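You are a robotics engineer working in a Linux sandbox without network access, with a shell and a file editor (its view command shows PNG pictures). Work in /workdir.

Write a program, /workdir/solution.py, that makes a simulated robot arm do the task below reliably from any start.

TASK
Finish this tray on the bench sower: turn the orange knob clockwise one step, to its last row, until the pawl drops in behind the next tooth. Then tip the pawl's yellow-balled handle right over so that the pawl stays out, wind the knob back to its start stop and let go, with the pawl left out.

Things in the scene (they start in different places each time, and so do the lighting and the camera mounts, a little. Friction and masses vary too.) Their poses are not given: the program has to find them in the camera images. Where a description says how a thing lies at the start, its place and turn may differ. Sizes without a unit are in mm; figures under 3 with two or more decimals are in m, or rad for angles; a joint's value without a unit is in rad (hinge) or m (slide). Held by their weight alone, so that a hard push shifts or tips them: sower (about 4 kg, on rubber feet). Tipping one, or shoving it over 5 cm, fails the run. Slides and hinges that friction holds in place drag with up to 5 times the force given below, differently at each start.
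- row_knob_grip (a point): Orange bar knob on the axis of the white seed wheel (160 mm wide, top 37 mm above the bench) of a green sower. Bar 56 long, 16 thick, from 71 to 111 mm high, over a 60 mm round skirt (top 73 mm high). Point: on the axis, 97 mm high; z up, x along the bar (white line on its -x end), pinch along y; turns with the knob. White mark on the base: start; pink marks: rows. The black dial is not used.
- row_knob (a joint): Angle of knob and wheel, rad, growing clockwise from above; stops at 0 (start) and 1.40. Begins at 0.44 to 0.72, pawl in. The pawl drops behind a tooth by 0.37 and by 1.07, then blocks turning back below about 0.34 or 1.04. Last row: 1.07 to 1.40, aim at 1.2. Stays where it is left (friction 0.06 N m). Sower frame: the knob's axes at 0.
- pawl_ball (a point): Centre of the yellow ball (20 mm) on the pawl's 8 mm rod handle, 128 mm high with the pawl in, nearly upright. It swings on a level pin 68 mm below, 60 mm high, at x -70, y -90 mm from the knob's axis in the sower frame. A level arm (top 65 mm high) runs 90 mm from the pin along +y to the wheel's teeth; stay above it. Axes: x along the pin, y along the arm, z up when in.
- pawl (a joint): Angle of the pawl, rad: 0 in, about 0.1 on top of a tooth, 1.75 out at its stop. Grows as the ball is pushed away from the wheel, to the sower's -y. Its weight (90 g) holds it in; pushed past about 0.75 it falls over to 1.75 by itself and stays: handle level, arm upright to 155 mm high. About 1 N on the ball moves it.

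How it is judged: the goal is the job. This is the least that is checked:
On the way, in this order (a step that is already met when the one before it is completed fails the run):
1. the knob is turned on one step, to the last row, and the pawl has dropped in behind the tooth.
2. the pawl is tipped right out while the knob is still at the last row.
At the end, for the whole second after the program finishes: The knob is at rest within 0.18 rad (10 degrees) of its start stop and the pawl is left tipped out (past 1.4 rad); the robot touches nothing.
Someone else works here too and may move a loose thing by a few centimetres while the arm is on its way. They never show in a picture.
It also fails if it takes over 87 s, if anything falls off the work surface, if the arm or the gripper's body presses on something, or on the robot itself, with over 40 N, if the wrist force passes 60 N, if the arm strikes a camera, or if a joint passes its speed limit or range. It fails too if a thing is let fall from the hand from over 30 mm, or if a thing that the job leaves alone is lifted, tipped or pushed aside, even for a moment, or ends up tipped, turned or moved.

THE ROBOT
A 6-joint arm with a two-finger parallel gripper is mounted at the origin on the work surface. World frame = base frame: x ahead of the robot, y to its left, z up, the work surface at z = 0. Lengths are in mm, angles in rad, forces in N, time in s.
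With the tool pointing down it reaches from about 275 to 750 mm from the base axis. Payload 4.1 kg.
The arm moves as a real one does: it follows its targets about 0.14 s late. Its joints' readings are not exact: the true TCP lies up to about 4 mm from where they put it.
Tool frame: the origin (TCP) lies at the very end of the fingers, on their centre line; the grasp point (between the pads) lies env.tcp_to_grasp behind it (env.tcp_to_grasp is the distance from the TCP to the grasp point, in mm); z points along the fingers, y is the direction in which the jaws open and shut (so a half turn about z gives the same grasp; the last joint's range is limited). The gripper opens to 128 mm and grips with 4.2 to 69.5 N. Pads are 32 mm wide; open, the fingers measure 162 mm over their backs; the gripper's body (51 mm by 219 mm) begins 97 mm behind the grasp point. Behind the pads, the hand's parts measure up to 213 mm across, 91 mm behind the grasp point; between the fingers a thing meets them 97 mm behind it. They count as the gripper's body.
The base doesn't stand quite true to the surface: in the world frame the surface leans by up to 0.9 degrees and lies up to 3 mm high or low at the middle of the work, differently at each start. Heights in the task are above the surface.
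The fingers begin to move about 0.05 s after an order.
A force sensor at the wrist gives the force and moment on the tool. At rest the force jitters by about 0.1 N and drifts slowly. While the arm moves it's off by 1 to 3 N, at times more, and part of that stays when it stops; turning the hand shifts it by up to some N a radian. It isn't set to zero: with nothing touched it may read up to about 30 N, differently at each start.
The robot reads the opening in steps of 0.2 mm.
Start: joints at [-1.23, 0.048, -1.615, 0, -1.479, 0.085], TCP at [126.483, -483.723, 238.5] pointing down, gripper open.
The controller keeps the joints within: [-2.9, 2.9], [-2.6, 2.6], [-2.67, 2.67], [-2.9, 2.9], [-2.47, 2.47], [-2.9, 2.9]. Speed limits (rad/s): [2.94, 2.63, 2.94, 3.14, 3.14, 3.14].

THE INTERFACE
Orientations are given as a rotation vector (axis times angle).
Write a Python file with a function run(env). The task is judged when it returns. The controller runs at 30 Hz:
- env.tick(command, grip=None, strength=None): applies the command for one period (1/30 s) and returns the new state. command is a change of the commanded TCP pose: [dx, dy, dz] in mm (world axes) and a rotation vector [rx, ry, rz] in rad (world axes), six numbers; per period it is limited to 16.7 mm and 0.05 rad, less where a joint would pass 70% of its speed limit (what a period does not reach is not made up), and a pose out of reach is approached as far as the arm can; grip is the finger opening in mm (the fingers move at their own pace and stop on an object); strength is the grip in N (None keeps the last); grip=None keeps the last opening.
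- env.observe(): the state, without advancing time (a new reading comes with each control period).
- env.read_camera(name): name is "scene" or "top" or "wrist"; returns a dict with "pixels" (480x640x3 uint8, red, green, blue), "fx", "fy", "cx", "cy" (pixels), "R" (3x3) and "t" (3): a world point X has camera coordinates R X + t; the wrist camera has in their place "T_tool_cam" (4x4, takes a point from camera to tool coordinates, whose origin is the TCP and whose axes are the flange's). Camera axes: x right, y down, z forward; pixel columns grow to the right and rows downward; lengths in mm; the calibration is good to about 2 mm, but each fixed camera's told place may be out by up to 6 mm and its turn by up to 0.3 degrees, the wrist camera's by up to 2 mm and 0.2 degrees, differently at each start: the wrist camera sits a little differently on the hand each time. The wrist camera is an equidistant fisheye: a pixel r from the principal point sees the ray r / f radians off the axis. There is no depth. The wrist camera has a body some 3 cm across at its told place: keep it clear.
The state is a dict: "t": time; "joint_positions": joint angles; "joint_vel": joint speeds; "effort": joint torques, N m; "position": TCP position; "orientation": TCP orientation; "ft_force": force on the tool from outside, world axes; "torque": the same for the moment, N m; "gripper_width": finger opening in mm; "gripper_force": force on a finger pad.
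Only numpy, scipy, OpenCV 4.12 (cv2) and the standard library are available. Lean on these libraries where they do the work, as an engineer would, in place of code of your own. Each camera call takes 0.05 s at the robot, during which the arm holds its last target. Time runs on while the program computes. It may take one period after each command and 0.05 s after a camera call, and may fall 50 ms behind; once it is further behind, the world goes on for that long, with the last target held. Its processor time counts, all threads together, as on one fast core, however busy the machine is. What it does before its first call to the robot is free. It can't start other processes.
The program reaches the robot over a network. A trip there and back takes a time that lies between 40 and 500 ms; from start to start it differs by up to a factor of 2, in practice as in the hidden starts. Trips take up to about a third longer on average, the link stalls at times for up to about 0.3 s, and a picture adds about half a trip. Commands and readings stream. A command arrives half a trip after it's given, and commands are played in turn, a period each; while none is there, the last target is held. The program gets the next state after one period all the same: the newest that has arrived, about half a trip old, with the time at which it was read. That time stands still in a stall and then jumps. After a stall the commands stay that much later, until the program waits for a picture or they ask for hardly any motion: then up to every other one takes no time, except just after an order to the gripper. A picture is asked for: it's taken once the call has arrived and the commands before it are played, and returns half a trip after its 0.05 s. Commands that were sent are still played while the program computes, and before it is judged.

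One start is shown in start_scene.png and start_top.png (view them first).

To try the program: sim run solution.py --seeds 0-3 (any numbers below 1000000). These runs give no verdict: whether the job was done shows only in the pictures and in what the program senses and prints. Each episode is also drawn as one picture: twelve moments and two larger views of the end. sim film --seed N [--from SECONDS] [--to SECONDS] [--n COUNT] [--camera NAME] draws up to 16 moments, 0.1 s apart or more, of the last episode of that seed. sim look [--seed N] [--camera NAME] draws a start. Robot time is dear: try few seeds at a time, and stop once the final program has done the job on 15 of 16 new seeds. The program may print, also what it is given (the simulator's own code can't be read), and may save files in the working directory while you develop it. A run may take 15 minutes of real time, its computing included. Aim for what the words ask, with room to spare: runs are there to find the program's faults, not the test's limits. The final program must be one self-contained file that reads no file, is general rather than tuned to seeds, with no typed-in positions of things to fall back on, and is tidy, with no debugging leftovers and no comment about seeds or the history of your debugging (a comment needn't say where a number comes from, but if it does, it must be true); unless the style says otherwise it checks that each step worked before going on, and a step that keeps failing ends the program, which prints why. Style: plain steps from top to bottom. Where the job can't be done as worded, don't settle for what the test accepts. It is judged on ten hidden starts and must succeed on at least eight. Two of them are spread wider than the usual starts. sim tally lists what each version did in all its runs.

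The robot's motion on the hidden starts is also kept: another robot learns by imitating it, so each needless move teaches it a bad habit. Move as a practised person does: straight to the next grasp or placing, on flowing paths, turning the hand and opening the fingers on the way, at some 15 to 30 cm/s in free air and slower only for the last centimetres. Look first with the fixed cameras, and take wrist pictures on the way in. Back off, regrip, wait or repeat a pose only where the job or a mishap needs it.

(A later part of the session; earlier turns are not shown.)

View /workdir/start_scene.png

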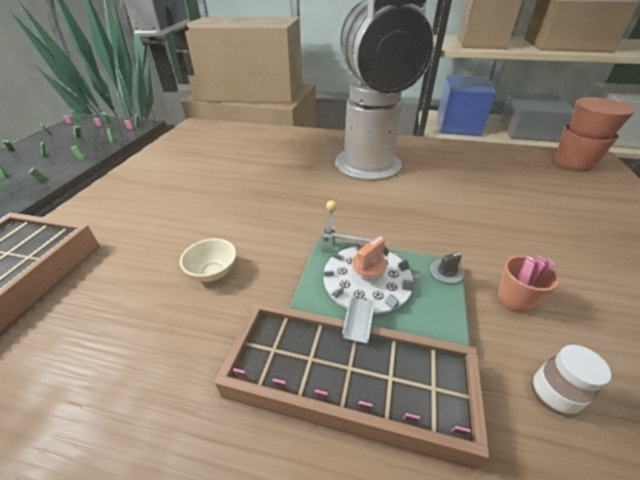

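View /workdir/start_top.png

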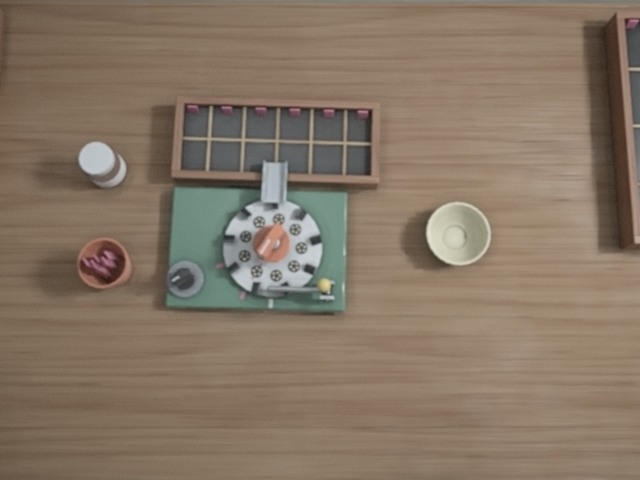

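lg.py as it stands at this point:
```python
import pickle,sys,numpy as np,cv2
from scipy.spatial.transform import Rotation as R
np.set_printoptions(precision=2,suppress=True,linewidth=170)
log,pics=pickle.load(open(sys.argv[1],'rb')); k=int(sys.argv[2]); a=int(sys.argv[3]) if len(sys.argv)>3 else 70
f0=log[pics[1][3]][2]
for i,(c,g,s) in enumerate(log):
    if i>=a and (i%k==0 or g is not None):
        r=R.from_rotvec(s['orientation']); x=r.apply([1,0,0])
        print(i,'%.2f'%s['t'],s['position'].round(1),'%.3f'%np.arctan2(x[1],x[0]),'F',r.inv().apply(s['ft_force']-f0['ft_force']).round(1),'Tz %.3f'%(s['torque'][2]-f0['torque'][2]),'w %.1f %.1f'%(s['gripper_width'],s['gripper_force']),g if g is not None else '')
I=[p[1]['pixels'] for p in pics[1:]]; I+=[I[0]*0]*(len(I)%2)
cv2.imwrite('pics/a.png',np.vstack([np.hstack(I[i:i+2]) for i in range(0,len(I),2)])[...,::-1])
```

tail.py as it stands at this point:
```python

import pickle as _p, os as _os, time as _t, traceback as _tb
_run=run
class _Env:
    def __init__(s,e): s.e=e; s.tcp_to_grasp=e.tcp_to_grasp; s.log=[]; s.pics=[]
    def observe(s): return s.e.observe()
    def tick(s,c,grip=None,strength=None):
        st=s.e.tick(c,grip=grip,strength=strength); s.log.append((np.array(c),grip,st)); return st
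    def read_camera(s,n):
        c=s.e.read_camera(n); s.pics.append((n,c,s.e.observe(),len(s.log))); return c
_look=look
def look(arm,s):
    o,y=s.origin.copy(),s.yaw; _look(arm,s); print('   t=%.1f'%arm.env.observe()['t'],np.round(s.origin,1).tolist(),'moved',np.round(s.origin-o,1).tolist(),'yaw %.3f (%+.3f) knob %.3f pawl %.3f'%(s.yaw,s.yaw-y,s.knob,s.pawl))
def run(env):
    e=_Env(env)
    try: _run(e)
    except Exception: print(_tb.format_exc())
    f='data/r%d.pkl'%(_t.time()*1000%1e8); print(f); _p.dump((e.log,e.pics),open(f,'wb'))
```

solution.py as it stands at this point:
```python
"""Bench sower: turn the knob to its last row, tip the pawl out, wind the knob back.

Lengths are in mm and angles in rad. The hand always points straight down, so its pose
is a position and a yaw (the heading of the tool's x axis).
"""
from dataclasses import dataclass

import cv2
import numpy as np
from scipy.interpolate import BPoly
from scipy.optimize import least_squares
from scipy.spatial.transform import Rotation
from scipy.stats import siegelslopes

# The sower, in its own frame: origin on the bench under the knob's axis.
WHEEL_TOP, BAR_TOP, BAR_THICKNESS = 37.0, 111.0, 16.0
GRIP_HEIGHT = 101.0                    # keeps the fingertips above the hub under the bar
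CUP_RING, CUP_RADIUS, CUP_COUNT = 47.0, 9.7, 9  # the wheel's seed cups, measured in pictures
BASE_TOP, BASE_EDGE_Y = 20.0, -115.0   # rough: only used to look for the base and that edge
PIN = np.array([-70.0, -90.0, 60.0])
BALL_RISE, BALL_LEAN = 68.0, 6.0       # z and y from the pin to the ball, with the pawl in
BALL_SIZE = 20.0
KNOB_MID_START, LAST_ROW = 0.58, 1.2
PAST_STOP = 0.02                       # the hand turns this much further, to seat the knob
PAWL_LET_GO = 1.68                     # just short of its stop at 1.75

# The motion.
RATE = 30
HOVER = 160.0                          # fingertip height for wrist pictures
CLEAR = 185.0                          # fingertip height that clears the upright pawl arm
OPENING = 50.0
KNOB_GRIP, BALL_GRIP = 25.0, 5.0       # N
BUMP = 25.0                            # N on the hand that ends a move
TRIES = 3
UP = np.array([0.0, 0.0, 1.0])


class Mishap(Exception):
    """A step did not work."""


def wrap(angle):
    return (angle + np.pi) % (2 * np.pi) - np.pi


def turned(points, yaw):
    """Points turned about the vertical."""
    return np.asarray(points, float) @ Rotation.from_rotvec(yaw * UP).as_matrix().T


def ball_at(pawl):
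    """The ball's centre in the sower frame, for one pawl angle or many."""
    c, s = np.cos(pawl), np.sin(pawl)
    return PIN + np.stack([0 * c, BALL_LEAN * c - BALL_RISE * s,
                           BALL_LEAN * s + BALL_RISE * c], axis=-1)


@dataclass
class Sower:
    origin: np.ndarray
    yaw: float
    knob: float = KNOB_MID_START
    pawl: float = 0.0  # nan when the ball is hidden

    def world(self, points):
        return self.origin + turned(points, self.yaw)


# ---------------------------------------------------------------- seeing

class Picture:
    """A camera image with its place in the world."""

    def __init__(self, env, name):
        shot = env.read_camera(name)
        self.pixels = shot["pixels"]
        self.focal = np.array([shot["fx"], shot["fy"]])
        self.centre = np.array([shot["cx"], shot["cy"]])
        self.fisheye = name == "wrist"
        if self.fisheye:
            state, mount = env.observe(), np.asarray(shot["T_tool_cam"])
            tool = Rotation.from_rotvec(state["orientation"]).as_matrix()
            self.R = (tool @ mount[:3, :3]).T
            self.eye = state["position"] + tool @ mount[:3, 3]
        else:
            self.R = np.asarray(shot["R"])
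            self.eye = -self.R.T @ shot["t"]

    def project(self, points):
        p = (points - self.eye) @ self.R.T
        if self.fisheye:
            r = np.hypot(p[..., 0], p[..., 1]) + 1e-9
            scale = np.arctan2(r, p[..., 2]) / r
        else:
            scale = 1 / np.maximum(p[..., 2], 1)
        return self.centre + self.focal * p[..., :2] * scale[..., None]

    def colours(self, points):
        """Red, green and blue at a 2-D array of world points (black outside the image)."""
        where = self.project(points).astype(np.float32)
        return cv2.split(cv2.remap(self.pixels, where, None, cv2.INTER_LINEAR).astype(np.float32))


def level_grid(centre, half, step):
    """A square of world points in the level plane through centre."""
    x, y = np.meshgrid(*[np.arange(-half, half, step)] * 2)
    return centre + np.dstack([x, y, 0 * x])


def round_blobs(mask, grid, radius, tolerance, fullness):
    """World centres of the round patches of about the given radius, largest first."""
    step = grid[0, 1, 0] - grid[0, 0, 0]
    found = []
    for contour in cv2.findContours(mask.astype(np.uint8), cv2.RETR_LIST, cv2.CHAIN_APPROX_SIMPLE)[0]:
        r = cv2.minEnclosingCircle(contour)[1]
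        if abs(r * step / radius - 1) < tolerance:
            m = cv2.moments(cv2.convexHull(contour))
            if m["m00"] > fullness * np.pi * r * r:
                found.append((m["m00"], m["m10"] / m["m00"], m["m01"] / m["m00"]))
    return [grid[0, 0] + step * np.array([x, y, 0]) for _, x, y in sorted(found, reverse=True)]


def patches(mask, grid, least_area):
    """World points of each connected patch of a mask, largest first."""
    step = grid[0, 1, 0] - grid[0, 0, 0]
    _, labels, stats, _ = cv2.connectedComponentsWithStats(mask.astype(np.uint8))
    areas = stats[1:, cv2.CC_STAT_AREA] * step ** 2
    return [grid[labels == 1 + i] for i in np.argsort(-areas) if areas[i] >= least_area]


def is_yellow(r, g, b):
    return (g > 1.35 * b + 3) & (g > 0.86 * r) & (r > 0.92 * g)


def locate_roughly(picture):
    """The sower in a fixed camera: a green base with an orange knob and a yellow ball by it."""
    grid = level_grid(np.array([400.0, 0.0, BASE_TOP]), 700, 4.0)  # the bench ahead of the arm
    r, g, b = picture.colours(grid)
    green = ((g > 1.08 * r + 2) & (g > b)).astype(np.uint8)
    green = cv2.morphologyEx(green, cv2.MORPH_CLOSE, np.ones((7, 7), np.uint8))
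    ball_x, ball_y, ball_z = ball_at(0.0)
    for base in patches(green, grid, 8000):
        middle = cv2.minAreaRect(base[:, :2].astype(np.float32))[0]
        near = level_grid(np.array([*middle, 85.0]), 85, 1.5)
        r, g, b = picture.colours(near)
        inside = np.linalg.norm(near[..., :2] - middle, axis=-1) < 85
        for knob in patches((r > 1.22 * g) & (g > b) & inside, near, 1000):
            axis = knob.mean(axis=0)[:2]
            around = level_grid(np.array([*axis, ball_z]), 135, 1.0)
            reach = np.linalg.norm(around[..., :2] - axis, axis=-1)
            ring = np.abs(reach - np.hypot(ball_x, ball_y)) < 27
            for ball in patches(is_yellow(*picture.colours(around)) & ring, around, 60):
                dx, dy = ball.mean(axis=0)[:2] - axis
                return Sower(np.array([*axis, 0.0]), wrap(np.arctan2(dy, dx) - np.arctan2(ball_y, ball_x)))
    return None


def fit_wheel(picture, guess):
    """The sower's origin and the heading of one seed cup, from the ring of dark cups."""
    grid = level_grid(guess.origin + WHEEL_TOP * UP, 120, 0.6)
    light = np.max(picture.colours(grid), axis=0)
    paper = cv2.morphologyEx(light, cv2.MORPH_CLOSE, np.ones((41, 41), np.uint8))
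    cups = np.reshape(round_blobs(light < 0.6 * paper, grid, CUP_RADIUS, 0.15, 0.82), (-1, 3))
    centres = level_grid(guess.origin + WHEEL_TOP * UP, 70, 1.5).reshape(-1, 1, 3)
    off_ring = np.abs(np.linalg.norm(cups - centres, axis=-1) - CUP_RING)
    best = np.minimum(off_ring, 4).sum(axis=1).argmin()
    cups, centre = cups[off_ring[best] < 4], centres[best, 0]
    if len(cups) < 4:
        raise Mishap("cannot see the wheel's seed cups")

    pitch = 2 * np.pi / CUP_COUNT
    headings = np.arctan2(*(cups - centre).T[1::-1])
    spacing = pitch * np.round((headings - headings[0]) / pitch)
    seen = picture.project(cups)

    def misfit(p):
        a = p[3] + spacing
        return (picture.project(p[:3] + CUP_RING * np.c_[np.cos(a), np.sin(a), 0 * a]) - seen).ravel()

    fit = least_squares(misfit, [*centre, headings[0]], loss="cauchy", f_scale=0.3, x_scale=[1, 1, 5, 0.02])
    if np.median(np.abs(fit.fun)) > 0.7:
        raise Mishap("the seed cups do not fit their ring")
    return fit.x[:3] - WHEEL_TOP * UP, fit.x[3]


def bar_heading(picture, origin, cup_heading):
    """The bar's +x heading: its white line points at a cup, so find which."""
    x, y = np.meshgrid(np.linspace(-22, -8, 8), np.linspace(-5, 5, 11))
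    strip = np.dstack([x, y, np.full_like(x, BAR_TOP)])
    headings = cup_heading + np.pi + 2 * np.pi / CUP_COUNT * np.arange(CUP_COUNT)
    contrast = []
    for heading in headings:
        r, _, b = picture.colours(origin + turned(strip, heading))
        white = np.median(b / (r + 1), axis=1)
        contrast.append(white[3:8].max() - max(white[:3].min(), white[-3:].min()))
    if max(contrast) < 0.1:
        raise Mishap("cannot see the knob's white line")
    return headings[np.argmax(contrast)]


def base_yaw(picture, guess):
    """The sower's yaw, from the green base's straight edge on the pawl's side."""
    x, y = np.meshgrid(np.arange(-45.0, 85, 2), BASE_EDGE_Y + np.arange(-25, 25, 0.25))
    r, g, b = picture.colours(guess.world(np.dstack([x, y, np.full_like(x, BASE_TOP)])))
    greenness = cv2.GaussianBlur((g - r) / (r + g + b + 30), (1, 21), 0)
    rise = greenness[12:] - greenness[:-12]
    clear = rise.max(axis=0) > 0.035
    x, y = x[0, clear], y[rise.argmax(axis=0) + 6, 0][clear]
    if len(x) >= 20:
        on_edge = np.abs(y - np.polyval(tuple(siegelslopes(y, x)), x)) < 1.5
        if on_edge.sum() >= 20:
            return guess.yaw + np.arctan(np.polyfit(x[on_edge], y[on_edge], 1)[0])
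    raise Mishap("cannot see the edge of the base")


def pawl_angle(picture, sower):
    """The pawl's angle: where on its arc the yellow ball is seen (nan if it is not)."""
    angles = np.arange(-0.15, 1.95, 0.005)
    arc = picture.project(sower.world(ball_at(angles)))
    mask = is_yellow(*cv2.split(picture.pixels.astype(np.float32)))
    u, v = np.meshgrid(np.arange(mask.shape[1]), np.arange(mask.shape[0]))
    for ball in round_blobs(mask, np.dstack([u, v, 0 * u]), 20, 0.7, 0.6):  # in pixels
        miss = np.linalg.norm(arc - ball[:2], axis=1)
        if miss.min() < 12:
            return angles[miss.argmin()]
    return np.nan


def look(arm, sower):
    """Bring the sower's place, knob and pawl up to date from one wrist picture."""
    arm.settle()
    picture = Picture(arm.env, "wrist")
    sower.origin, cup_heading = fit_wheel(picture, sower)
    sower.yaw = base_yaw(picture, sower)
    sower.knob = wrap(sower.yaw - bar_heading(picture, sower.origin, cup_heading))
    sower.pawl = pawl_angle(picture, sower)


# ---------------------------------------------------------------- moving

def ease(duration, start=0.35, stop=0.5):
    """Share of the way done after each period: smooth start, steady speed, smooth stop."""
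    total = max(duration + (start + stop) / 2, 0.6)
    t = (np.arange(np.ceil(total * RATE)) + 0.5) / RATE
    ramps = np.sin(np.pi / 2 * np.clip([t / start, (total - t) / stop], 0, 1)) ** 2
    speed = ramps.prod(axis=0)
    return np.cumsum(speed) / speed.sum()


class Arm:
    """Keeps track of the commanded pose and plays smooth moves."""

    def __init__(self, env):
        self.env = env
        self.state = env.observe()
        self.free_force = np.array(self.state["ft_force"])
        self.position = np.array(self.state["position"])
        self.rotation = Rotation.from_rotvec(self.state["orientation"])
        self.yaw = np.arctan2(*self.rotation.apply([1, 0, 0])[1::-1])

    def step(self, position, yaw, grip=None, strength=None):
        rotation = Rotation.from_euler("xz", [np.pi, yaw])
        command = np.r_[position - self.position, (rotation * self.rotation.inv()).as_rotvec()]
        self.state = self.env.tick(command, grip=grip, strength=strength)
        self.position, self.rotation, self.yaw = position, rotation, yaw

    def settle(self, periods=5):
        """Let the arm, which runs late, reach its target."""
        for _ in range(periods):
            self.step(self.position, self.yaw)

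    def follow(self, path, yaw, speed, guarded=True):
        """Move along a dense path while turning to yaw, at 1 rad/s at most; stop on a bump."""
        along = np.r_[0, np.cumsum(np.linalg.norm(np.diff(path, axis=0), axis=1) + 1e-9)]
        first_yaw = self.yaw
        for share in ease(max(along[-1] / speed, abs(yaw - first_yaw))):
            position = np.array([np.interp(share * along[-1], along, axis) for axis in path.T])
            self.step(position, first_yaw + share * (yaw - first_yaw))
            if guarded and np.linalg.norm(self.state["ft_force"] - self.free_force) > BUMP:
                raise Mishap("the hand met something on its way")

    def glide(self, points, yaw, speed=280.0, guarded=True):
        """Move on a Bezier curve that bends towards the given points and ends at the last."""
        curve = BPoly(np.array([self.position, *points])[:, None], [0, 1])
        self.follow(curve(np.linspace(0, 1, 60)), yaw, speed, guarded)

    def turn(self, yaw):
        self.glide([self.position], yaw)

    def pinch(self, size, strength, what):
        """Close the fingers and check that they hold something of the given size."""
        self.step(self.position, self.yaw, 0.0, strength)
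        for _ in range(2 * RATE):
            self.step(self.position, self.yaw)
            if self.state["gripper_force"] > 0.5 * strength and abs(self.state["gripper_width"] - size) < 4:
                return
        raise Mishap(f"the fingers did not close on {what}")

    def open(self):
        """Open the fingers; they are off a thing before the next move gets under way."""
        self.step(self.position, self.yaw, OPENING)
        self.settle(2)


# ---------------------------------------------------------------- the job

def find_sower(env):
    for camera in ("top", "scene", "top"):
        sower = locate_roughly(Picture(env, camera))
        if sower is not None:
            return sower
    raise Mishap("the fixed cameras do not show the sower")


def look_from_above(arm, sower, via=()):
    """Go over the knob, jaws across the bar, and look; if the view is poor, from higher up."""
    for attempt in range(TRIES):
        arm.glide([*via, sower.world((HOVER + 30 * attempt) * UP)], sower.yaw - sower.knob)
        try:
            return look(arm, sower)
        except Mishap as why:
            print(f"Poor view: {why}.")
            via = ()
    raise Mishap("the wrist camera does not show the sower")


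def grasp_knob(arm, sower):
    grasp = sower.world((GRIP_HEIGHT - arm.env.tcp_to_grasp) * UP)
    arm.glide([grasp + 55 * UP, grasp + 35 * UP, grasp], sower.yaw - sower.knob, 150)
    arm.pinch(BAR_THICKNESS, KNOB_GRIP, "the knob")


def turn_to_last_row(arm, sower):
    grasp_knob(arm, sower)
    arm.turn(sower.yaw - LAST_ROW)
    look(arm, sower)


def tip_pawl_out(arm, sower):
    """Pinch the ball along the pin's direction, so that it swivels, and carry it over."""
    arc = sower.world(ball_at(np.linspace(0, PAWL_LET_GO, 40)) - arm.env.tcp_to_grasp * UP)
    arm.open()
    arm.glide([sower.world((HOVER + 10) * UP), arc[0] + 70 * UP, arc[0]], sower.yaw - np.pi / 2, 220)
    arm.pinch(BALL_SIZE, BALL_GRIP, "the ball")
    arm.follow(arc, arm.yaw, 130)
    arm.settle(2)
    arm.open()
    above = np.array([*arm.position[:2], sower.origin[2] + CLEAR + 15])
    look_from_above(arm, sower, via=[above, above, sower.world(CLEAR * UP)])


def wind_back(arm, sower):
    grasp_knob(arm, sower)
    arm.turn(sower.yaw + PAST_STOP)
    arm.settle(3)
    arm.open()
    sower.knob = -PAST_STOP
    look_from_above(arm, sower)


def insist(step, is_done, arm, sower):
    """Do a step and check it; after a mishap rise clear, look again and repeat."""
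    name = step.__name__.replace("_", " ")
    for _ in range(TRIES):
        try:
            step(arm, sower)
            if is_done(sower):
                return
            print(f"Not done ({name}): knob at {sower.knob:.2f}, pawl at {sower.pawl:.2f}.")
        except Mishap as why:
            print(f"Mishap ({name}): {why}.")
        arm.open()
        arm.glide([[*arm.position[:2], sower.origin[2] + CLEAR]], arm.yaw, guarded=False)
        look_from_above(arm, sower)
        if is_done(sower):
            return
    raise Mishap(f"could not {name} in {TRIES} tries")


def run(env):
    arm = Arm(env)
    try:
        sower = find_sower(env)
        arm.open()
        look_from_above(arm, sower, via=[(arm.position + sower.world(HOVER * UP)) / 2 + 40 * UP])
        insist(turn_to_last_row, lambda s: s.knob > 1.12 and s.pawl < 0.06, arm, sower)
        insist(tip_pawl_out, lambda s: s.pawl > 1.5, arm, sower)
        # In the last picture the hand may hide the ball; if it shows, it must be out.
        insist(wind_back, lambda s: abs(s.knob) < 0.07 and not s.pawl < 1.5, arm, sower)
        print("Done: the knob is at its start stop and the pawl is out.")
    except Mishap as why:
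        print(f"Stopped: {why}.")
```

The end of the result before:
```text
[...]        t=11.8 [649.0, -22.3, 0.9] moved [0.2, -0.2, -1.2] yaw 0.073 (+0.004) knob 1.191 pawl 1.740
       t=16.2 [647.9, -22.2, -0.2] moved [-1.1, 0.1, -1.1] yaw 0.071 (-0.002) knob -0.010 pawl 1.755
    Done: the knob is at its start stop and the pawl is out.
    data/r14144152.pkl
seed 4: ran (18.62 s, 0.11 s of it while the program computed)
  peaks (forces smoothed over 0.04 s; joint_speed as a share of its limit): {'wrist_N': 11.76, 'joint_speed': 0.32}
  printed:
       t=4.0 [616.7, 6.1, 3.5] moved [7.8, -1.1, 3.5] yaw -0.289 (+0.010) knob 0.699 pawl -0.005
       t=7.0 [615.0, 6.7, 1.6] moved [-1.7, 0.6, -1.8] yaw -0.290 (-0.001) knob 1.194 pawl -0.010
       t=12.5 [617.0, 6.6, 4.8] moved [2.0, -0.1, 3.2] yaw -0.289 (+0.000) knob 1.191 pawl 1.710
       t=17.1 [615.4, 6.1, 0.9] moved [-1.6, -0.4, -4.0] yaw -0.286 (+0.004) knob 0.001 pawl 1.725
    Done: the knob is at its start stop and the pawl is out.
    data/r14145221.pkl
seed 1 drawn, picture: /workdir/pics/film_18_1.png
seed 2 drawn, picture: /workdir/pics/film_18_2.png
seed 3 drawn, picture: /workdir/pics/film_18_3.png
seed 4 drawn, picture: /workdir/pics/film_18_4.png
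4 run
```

```bash
cd /workdir; python3 - <<'E'
s=open('solution.py').read()
s=s.replace('''    for camera in ("top", "scene", "top"):
        sower = locate_roughly(Picture(env, camera))''','''    for _ in range(TRIES):
        sower = locate_roughly(Picture(env, "top"))''').replace("the fixed cameras do not show","the top camera does not show")
open('solution.py','w').write(s)
E
python3 lg.py data/r14145221.pkl 7 100; sim film --seed 4 --from 7 --to 12.5 --n 16 --camera scene
```

View /workdir/pics/a.png

```text
105 4.33 [608.7   7.1 160. ] -0.880 F [ 0.1 -0.3 -0.1] Tz 0.008 w 49.9 0.0 
112 4.58 [610.6   7.2 158.1] -0.886 F [-0.8 -0.5 -0.8] Tz 0.007 w 49.9 0.0 
119 4.81 [617.1   6.3 131.7] -0.928 F [ 1.3 -0.1 -1.7] Tz 0.015 w 49.9 0.0 
123 4.94 [614.8   5.9 110.1] -0.956 F [-0.6  0.5  0.7] Tz 0.016 w 49.9 0.0 0.0
126 5.03 [614.1   5.9 101.1] -0.970 F [-0.5 -0.2  0.8] Tz 0.003 w 49.9 0.0 
133 5.27 [617.    6.1  94.2] -0.987 F [ 0.3 -0.3 -0.4] Tz 0.020 w 47.6 0.0 
140 5.48 [617.8   6.3  94.1] -0.989 F [-3.5 -2.8 -2.9] Tz -0.127 w 16.0 25.0 
147 5.67 [617.8   6.3  94. ] -0.989 F [-3.6 -3.5 -8.4] Tz -0.135 w 16.0 25.0 
154 5.94 [617.8   6.3  94. ] -0.994 F [-3.6 -3.3 -8.3] Tz 0.288 w 16.0 25.1 
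161 6.18 [617.5   6.2  94. ] -1.126 F [-2.1 -0.3 -8.7] Tz 0.334 w 16.0 25.0 
168 6.41 [617.1   6.   94. ] -1.334 F [-1.5  1.3 -9.2] Tz 0.326 w 16.0 25.0 
172 7.02 [616.7   6.   94. ] -1.488 F [ -1.5   3.6 -11. ] Tz 0.332 w 15.9 25.0 50.0
175 7.11 [616.7   6.   94. ] -1.488 F [ -1.4   3.8 -10.9] Tz 0.320 w 15.9 25.0 
182 7.36 [616.9   6.   93.8] -1.489 F [-0.2 -0.6 -0.9] Tz 0.039 w 21.8 0.0 
189 7.58 [615.7   5.9  93.3] -1.494 F [-0.1  0.   0.4] Tz 0.045 w 49.3 0.0 
196 7.83 [609.1   2.1 122. ] -1.559 F [-0.2 -0.8  0.3] Tz 0.057 w 49.9 0.0 
203 8.06 [582.5 -17.3 159.9] -1.663 F [-0.2 -1.  -1.5] Tz 0.058 w 49.9 0.0 
210 8.28 [544.4 -42.3 159.9] -1.764 F [-0.6  0.6 -1.5] Tz 0.063 w 49.9 0.0 
212 8.34 [535.3 -48.  152.4] -1.793 F [-0.3  1.4 -1.1] Tz 0.049 w 49.9 0.0 0.0
217 8.46 [525.7 -53.1 135.9] -1.832 F [-0.   2.4  0.1] Tz 0.066 w 49.9 0.0 
224 8.73 [524.6 -53.9 117.8] -1.859 F [-0.3  0.   0.1] Tz 0.063 w 33.8 0.0 
231 8.97 [524.3 -53.8 118.2] -1.861 F [ 0.2 -0.8  5.9] Tz 0.076 w 19.3 5.0 
238 9.22 [524.2 -53.8 118.2] -1.861 F [ 0.5 -1.5  6.9] Tz 0.068 w 19.3 5.0 
245 9.46 [522.3 -60.1 118.4] -1.858 F [-1.6 -0.2  1.7] Tz 0.066 w 19.3 5.0 
252 9.66 [515.7 -81.9 114.8] -1.861 F [-1.2  1.3  0.8] Tz 0.069 w 19.3 5.0 
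259 9.86 [ 509.4 -102.2  102.8] -1.862 F [ 0.9  4.8 -2.5] Tz 0.071 w 19.3 5.0 
266 10.16 [ 503.1 -121.8   69.8] -1.862 F [ 0.9  3.5 -0.3] Tz 0.068 w 19.3 5.0 
270 10.29 [ 502.2 -124.2   56.4] -1.861 F [-0.2  1.6  0.3] Tz 0.078 w 19.3 5.0 50.0
273 10.38 [ 502.  -124.4   50.9] -1.860 F [-0.6  1.3  0.8] Tz 0.070 w 19.3 5.0 
280 10.62 [ 503.4 -124.7   48.9] -1.860 F [-0.1  0.2 -0.2] Tz 0.056 w 27.9 0.0 
287 10.84 [ 502.3 -124.8   50.6] -1.856 F [0.  0.1 0.8] Tz 0.064 w 49.6 0.0 
294 11.06 [ 500.3 -124.5   78.3] -1.818 F [-1.9  1.3  0.4] Tz 0.056 w 49.9 0.0 
301 11.32 [ 510.1 -118.7  154.2] -1.729 F [0.8 1.8 0.8] Tz 0.058 w 49.9 0.0 
308 11.55 [543.2 -83.6 192.2] -1.647 F [-1.9  0.1 -1.4] Tz 0.071 w 49.9 0.0 
315 11.75 [572.7 -45.5 188.6] -1.580 F [-1.4 -0.4  0.3] Tz 0.050 w 49.9 0.0 
322 12.53 [615.1   5.9 163.6] -1.485 F [-0.1 -0.1 -0.5] Tz 0.052 w 49.9 0.0 
329 12.78 [614.8   6.5 161.7] -1.484 F [-0.2 -0.1 -0.4] Tz 0.053 w 49.9 0.0 
336 13.00 [615.7   6.7 161.1] -1.484 F [-0.3 -0.2 -0.8] Tz 0.046 w 49.9 0.0 
343 13.22 [618.2   6.9 148.7] -1.483 F [-0.4 -0.2 -0.5] Tz 0.037 w 49.9 0.0 
349 13.43 [615.4   6.7 115.8] -1.482 F [-1.3 -0.5  0. ] Tz 0.044 w 49.9 0.0 0.0
350 13.47 [615.1   6.7 111.2] -1.481 F [ 0.  -0.   0.1] Tz 0.048 w 49.9 0.0 
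357 13.72 [616.3   6.7  94.9] -1.481 F [-0.4  0.2  0.1] Tz 0.041 w 49.9 0.0 
364 13.94 [617.2   6.8  94.9] -1.480 F [-0.3  8.2 -3.2] Tz -0.131 w 16.6 9.0 
371 14.15 [616.7   6.7  94.8] -1.481 F [-2.   3.6 -5.4] Tz -0.095 w 16.0 25.0 
378 14.41 [616.7   6.7  94.8] -1.479 F [-2.4  3.9 -6.2] Tz -0.207 w 16.0 25.0 
385 14.62 [616.9   6.7  94.8] -1.409 F [-2.8  3.3 -6.6] Tz -0.235 w 16.0 25.0 
392 14.88 [617.2   6.8  94.8] -1.176 F [-4.5 -0.6 -4. ] Tz -0.255 w 16.0 25.0 
399 15.12 [617.5   6.9  94.8] -0.935 F [-5.2 -3.5 -4.4] Tz -0.288 w 16.0 25.0 
406 15.33 [617.8   7.2  94.8] -0.719 F [-2.6 -6.4 -4.7] Tz -0.291 w 16.0 25.0 
413 15.58 [618.    7.4  94.8] -0.482 F [-2.3 -9.  -4.6] Tz -0.315 w 16.0 25.0 
419 15.77 [618.1   7.6  94.8] -0.346 F [ -1.2 -10.4  -4.4] Tz -0.324 w 16.0 25.0 50.0
420 15.80 [618.1   7.7  94.8] -0.328 F [ -1.3 -10.9  -4.2] Tz -0.323 w 16.0 25.0 
427 15.98 [618.2   7.7  94.8] -0.279 F [ -0.5 -10.4  -4.3] Tz -0.748 w 16.0 25.1 
434 16.27 [617.6   6.5  94.7] -0.269 F [ 0.   0.2 -0. ] Tz -0.046 w 47.3 0.0 
441 16.52 [613.8   6.2 107.9] -0.269 F [0.1 0.4 1.2] Tz -0.036 w 49.9 0.0 
picture: /workdir/pics/part_0_4.png
```

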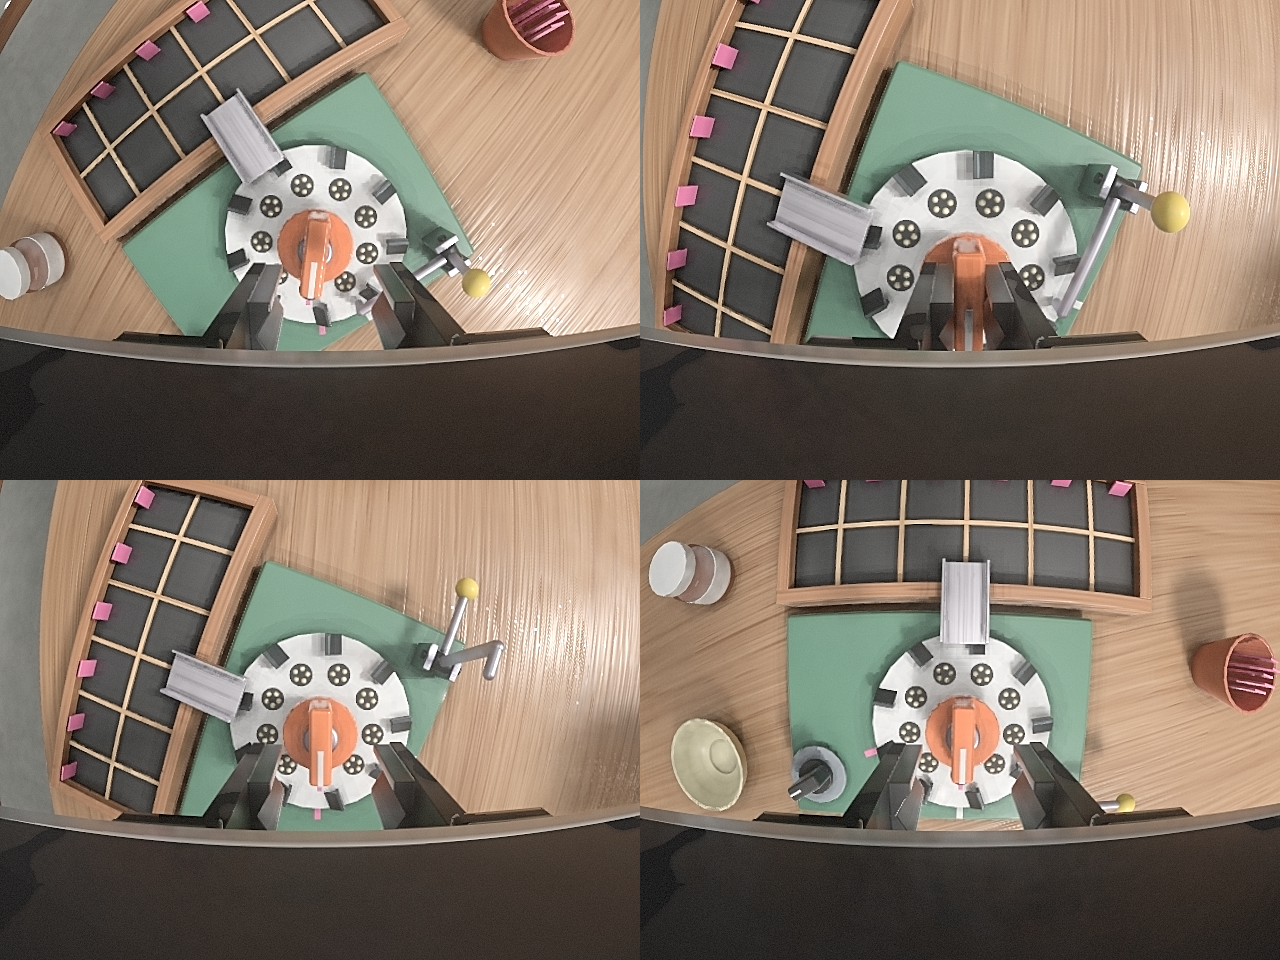

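```bash
cd /workdir; python3 - <<'E'
s=open('solution.py').read()
def sub(a,b):
    global s
    assert s.count(a)==1,a; s=s.replace(a,b)
sub('''def bar_heading(picture, origin, cup_heading):
    """The bar's +x heading: its white line points at a cup, so find which."""''','''def bar_heading(picture, origin, headings):
    """Which of the headings is the bar's +x: the one with the white line at its -x end."""''')
sub("    headings = cup_heading + np.pi + 2 * np.pi / CUP_COUNT * np.arange(CUP_COUNT)\n","")
sub("def look(arm, sower):","def look(arm, sower, holding_knob=False):")
sub('''    sower.knob = wrap(sower.yaw - bar_heading(picture, sower.origin, cup_heading))
''','''    # The bar's -x end points at one of the cups.
    headings = cup_heading + np.pi + 2 * np.pi / CUP_COUNT * np.arange(CUP_COUNT)
    if holding_knob:
        heading = headings[np.abs(wrap(headings - arm.yaw)).argmin()]
    else:
        heading = bar_heading(picture, sower.origin, headings)
    sower.knob = wrap(sower.yaw - heading)
''')
sub("LAST_ROW)\n    look(arm, sower)","LAST_ROW)\n    look(arm, sower, holding_knob=True)")
sub("def settle(self, periods=5)","def settle(self, periods=6)")
open('solution.py','w').write(s)
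t=open('tail.py').read().replace("def look(arm,s):","def look(arm,s,**k):").replace("_look(arm,s)","_look(arm,s,**k)"); open('tail.py','w').write(t)
E
cat > fault.py <<'E'

_find=find_sower; _n={'k':0}
def find_sower(env):
    s=_find(env); k=int(abs(s.origin[0]*1000))%4 if K is None else K; _n['k']=k
    a=s.yaw-.58+k*np.pi/2; s.origin=s.origin+45*np.array([np.cos(a),np.sin(a),0]); s.yaw+=.12*(-1)**k; print('fault',k); return s
_tip=tip_pawl_out
def tip_pawl_out(arm,s):
    if _n['k']==1 and not _n.get('t'): _n['t']=1; s.origin=s.world([0,-32,0])
    _tip(arm,s)
_turn=turn_to_last_row
def turn_to_last_row(arm,s):
    if _n['k']==2 and not _n.get('t'): _n['t']=1; s.origin=s.origin+30*UP
    _turn(arm,s)
E
for k in 0 1 2 3; do (cat solution.py; echo "K=$k"; cat fault.py tail.py) > devf.py; sim run devf.py --seeds $((10+k)); done
```

```text
seed 10: ran (19.87 s)
  peaks (forces smoothed over 0.04 s; joint_speed as a share of its limit): {'wrist_N': 12.77, 'joint_speed': 0.32}
  printed:
    fault 0
    Poor view: cannot see the wheel's seed cups.
       t=5.2 [569.5, 52.7, -0.3] moved [-37.0, 28.0, -0.3] yaw -0.057 (-0.115) knob 0.477 pawl nan
       t=8.6 [570.9, 52.8, 1.8] moved [1.4, 0.0, 2.1] yaw -0.059 (-0.001) knob 1.192 pawl 0.000
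       t=13.9 [572.0, 52.8, 2.9] moved [1.1, 0.0, 1.1] yaw -0.058 (+0.000) knob 1.193 pawl 1.750
       t=18.5 [570.5, 52.6, 1.9] moved [-1.5, -0.2, -1.0] yaw -0.058 (+0.001) knob -0.004 pawl 1.750
    Done: the knob is at its start stop and the pawl is out.
    data/r14190859.pkl
seed 10 drawn, picture: /workdir/pics/film_19_10.png
1 run
seed 11: ran (23.16 s, 0.05 s of it while the program computed)
  peaks (forces smoothed over 0.04 s; joint_speed as a share of its limit): {'wrist_N': 8.33, 'joint_speed': 0.32}
  printed:
    fault 1
       t=3.7 [572.2, 12.4, -0.8] moved [-30.0, -23.4, -0.8] yaw -0.450 (+0.135) knob 0.665 pawl -0.005
       t=6.7 [571.7, 13.8, -2.1] moved [-0.5, 1.4, -1.3] yaw -0.450 (-0.000) knob 1.198 pawl -0.005
    Mishap (tip pawl out): the fingers did not close on the ball.
       t=12.3 [572.2, 13.8, -0.4] moved [14.4, 28.8, 1.7] yaw -0.448 (+0.002) knob 1.197 pawl 0.000
       t=17.4 [573.0, 13.5, 0.2] moved [0.8, -0.2, 0.7] yaw -0.446 (+0.002) knob 1.197 pawl 1.745
       t=21.8 [570.5, 10.6, -3.6] moved [-2.5, -2.9, -3.8] yaw -0.447 (-0.001) knob -0.002 pawl 1.740
    Done: the knob is at its start stop and the pawl is out.
    data/r14212673.pkl
seed 11 drawn, picture: /workdir/pics/film_20_11.png
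1 run
seed 12: ran (23.07 s, 0.06 s of it while the program computed)
  peaks (forces smoothed over 0.04 s; joint_speed as a share of its limit): {'wrist_N': 10.69, 'joint_speed': 0.32}
  printed:
    fault 2
       t=4.0 [640.6, 104.8, 5.2] moved [42.2, -27.3, 5.2] yaw 0.038 (-0.104) knob 0.693 pawl -0.005
    Mishap (turn to last row): the fingers did not close on the knob.
       t=9.0 [640.3, 104.3, 4.7] moved [-0.3, -0.5, -30.5] yaw 0.034 (-0.004) knob 0.690 pawl 0.000
       t=12.0 [638.7, 104.3, 4.3] moved [-1.6, 0.0, -0.3] yaw 0.037 (+0.002) knob 1.197 pawl -0.005
       t=17.2 [639.5, 104.3, 5.0] moved [0.8, -0.0, 0.7] yaw 0.037 (+0.001) knob 1.195 pawl 1.735
       t=21.6 [640.2, 105.1, 4.1] moved [0.7, 0.8, -0.9] yaw 0.032 (-0.005) knob -0.012 pawl 1.745
    Done: the knob is at its start stop and the pawl is out.
    data/r14228917.pkl
seed 12 drawn, picture: /workdir/pics/film_21_12.png
1 run
seed 13: stopped at 6.59 s: the force at the wrist passed 60 N (6.59 s)
  peaks (forces smoothed over 0.04 s; joint_speed as a share of its limit): {'wrist_N': 61.38, 'joint_speed': 0.32}
  printed:
    fault 3
       t=4.1 [624.8, 112.6, 3.3] moved [23.9, 31.6, 3.3] yaw -0.048 (+0.126) knob -1.427 pawl 0.010
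    Mishap (turn to last row): the hand met something on its way.
seed 13 drawn, picture: /workdir/pics/film_22_13.png
1 run
```

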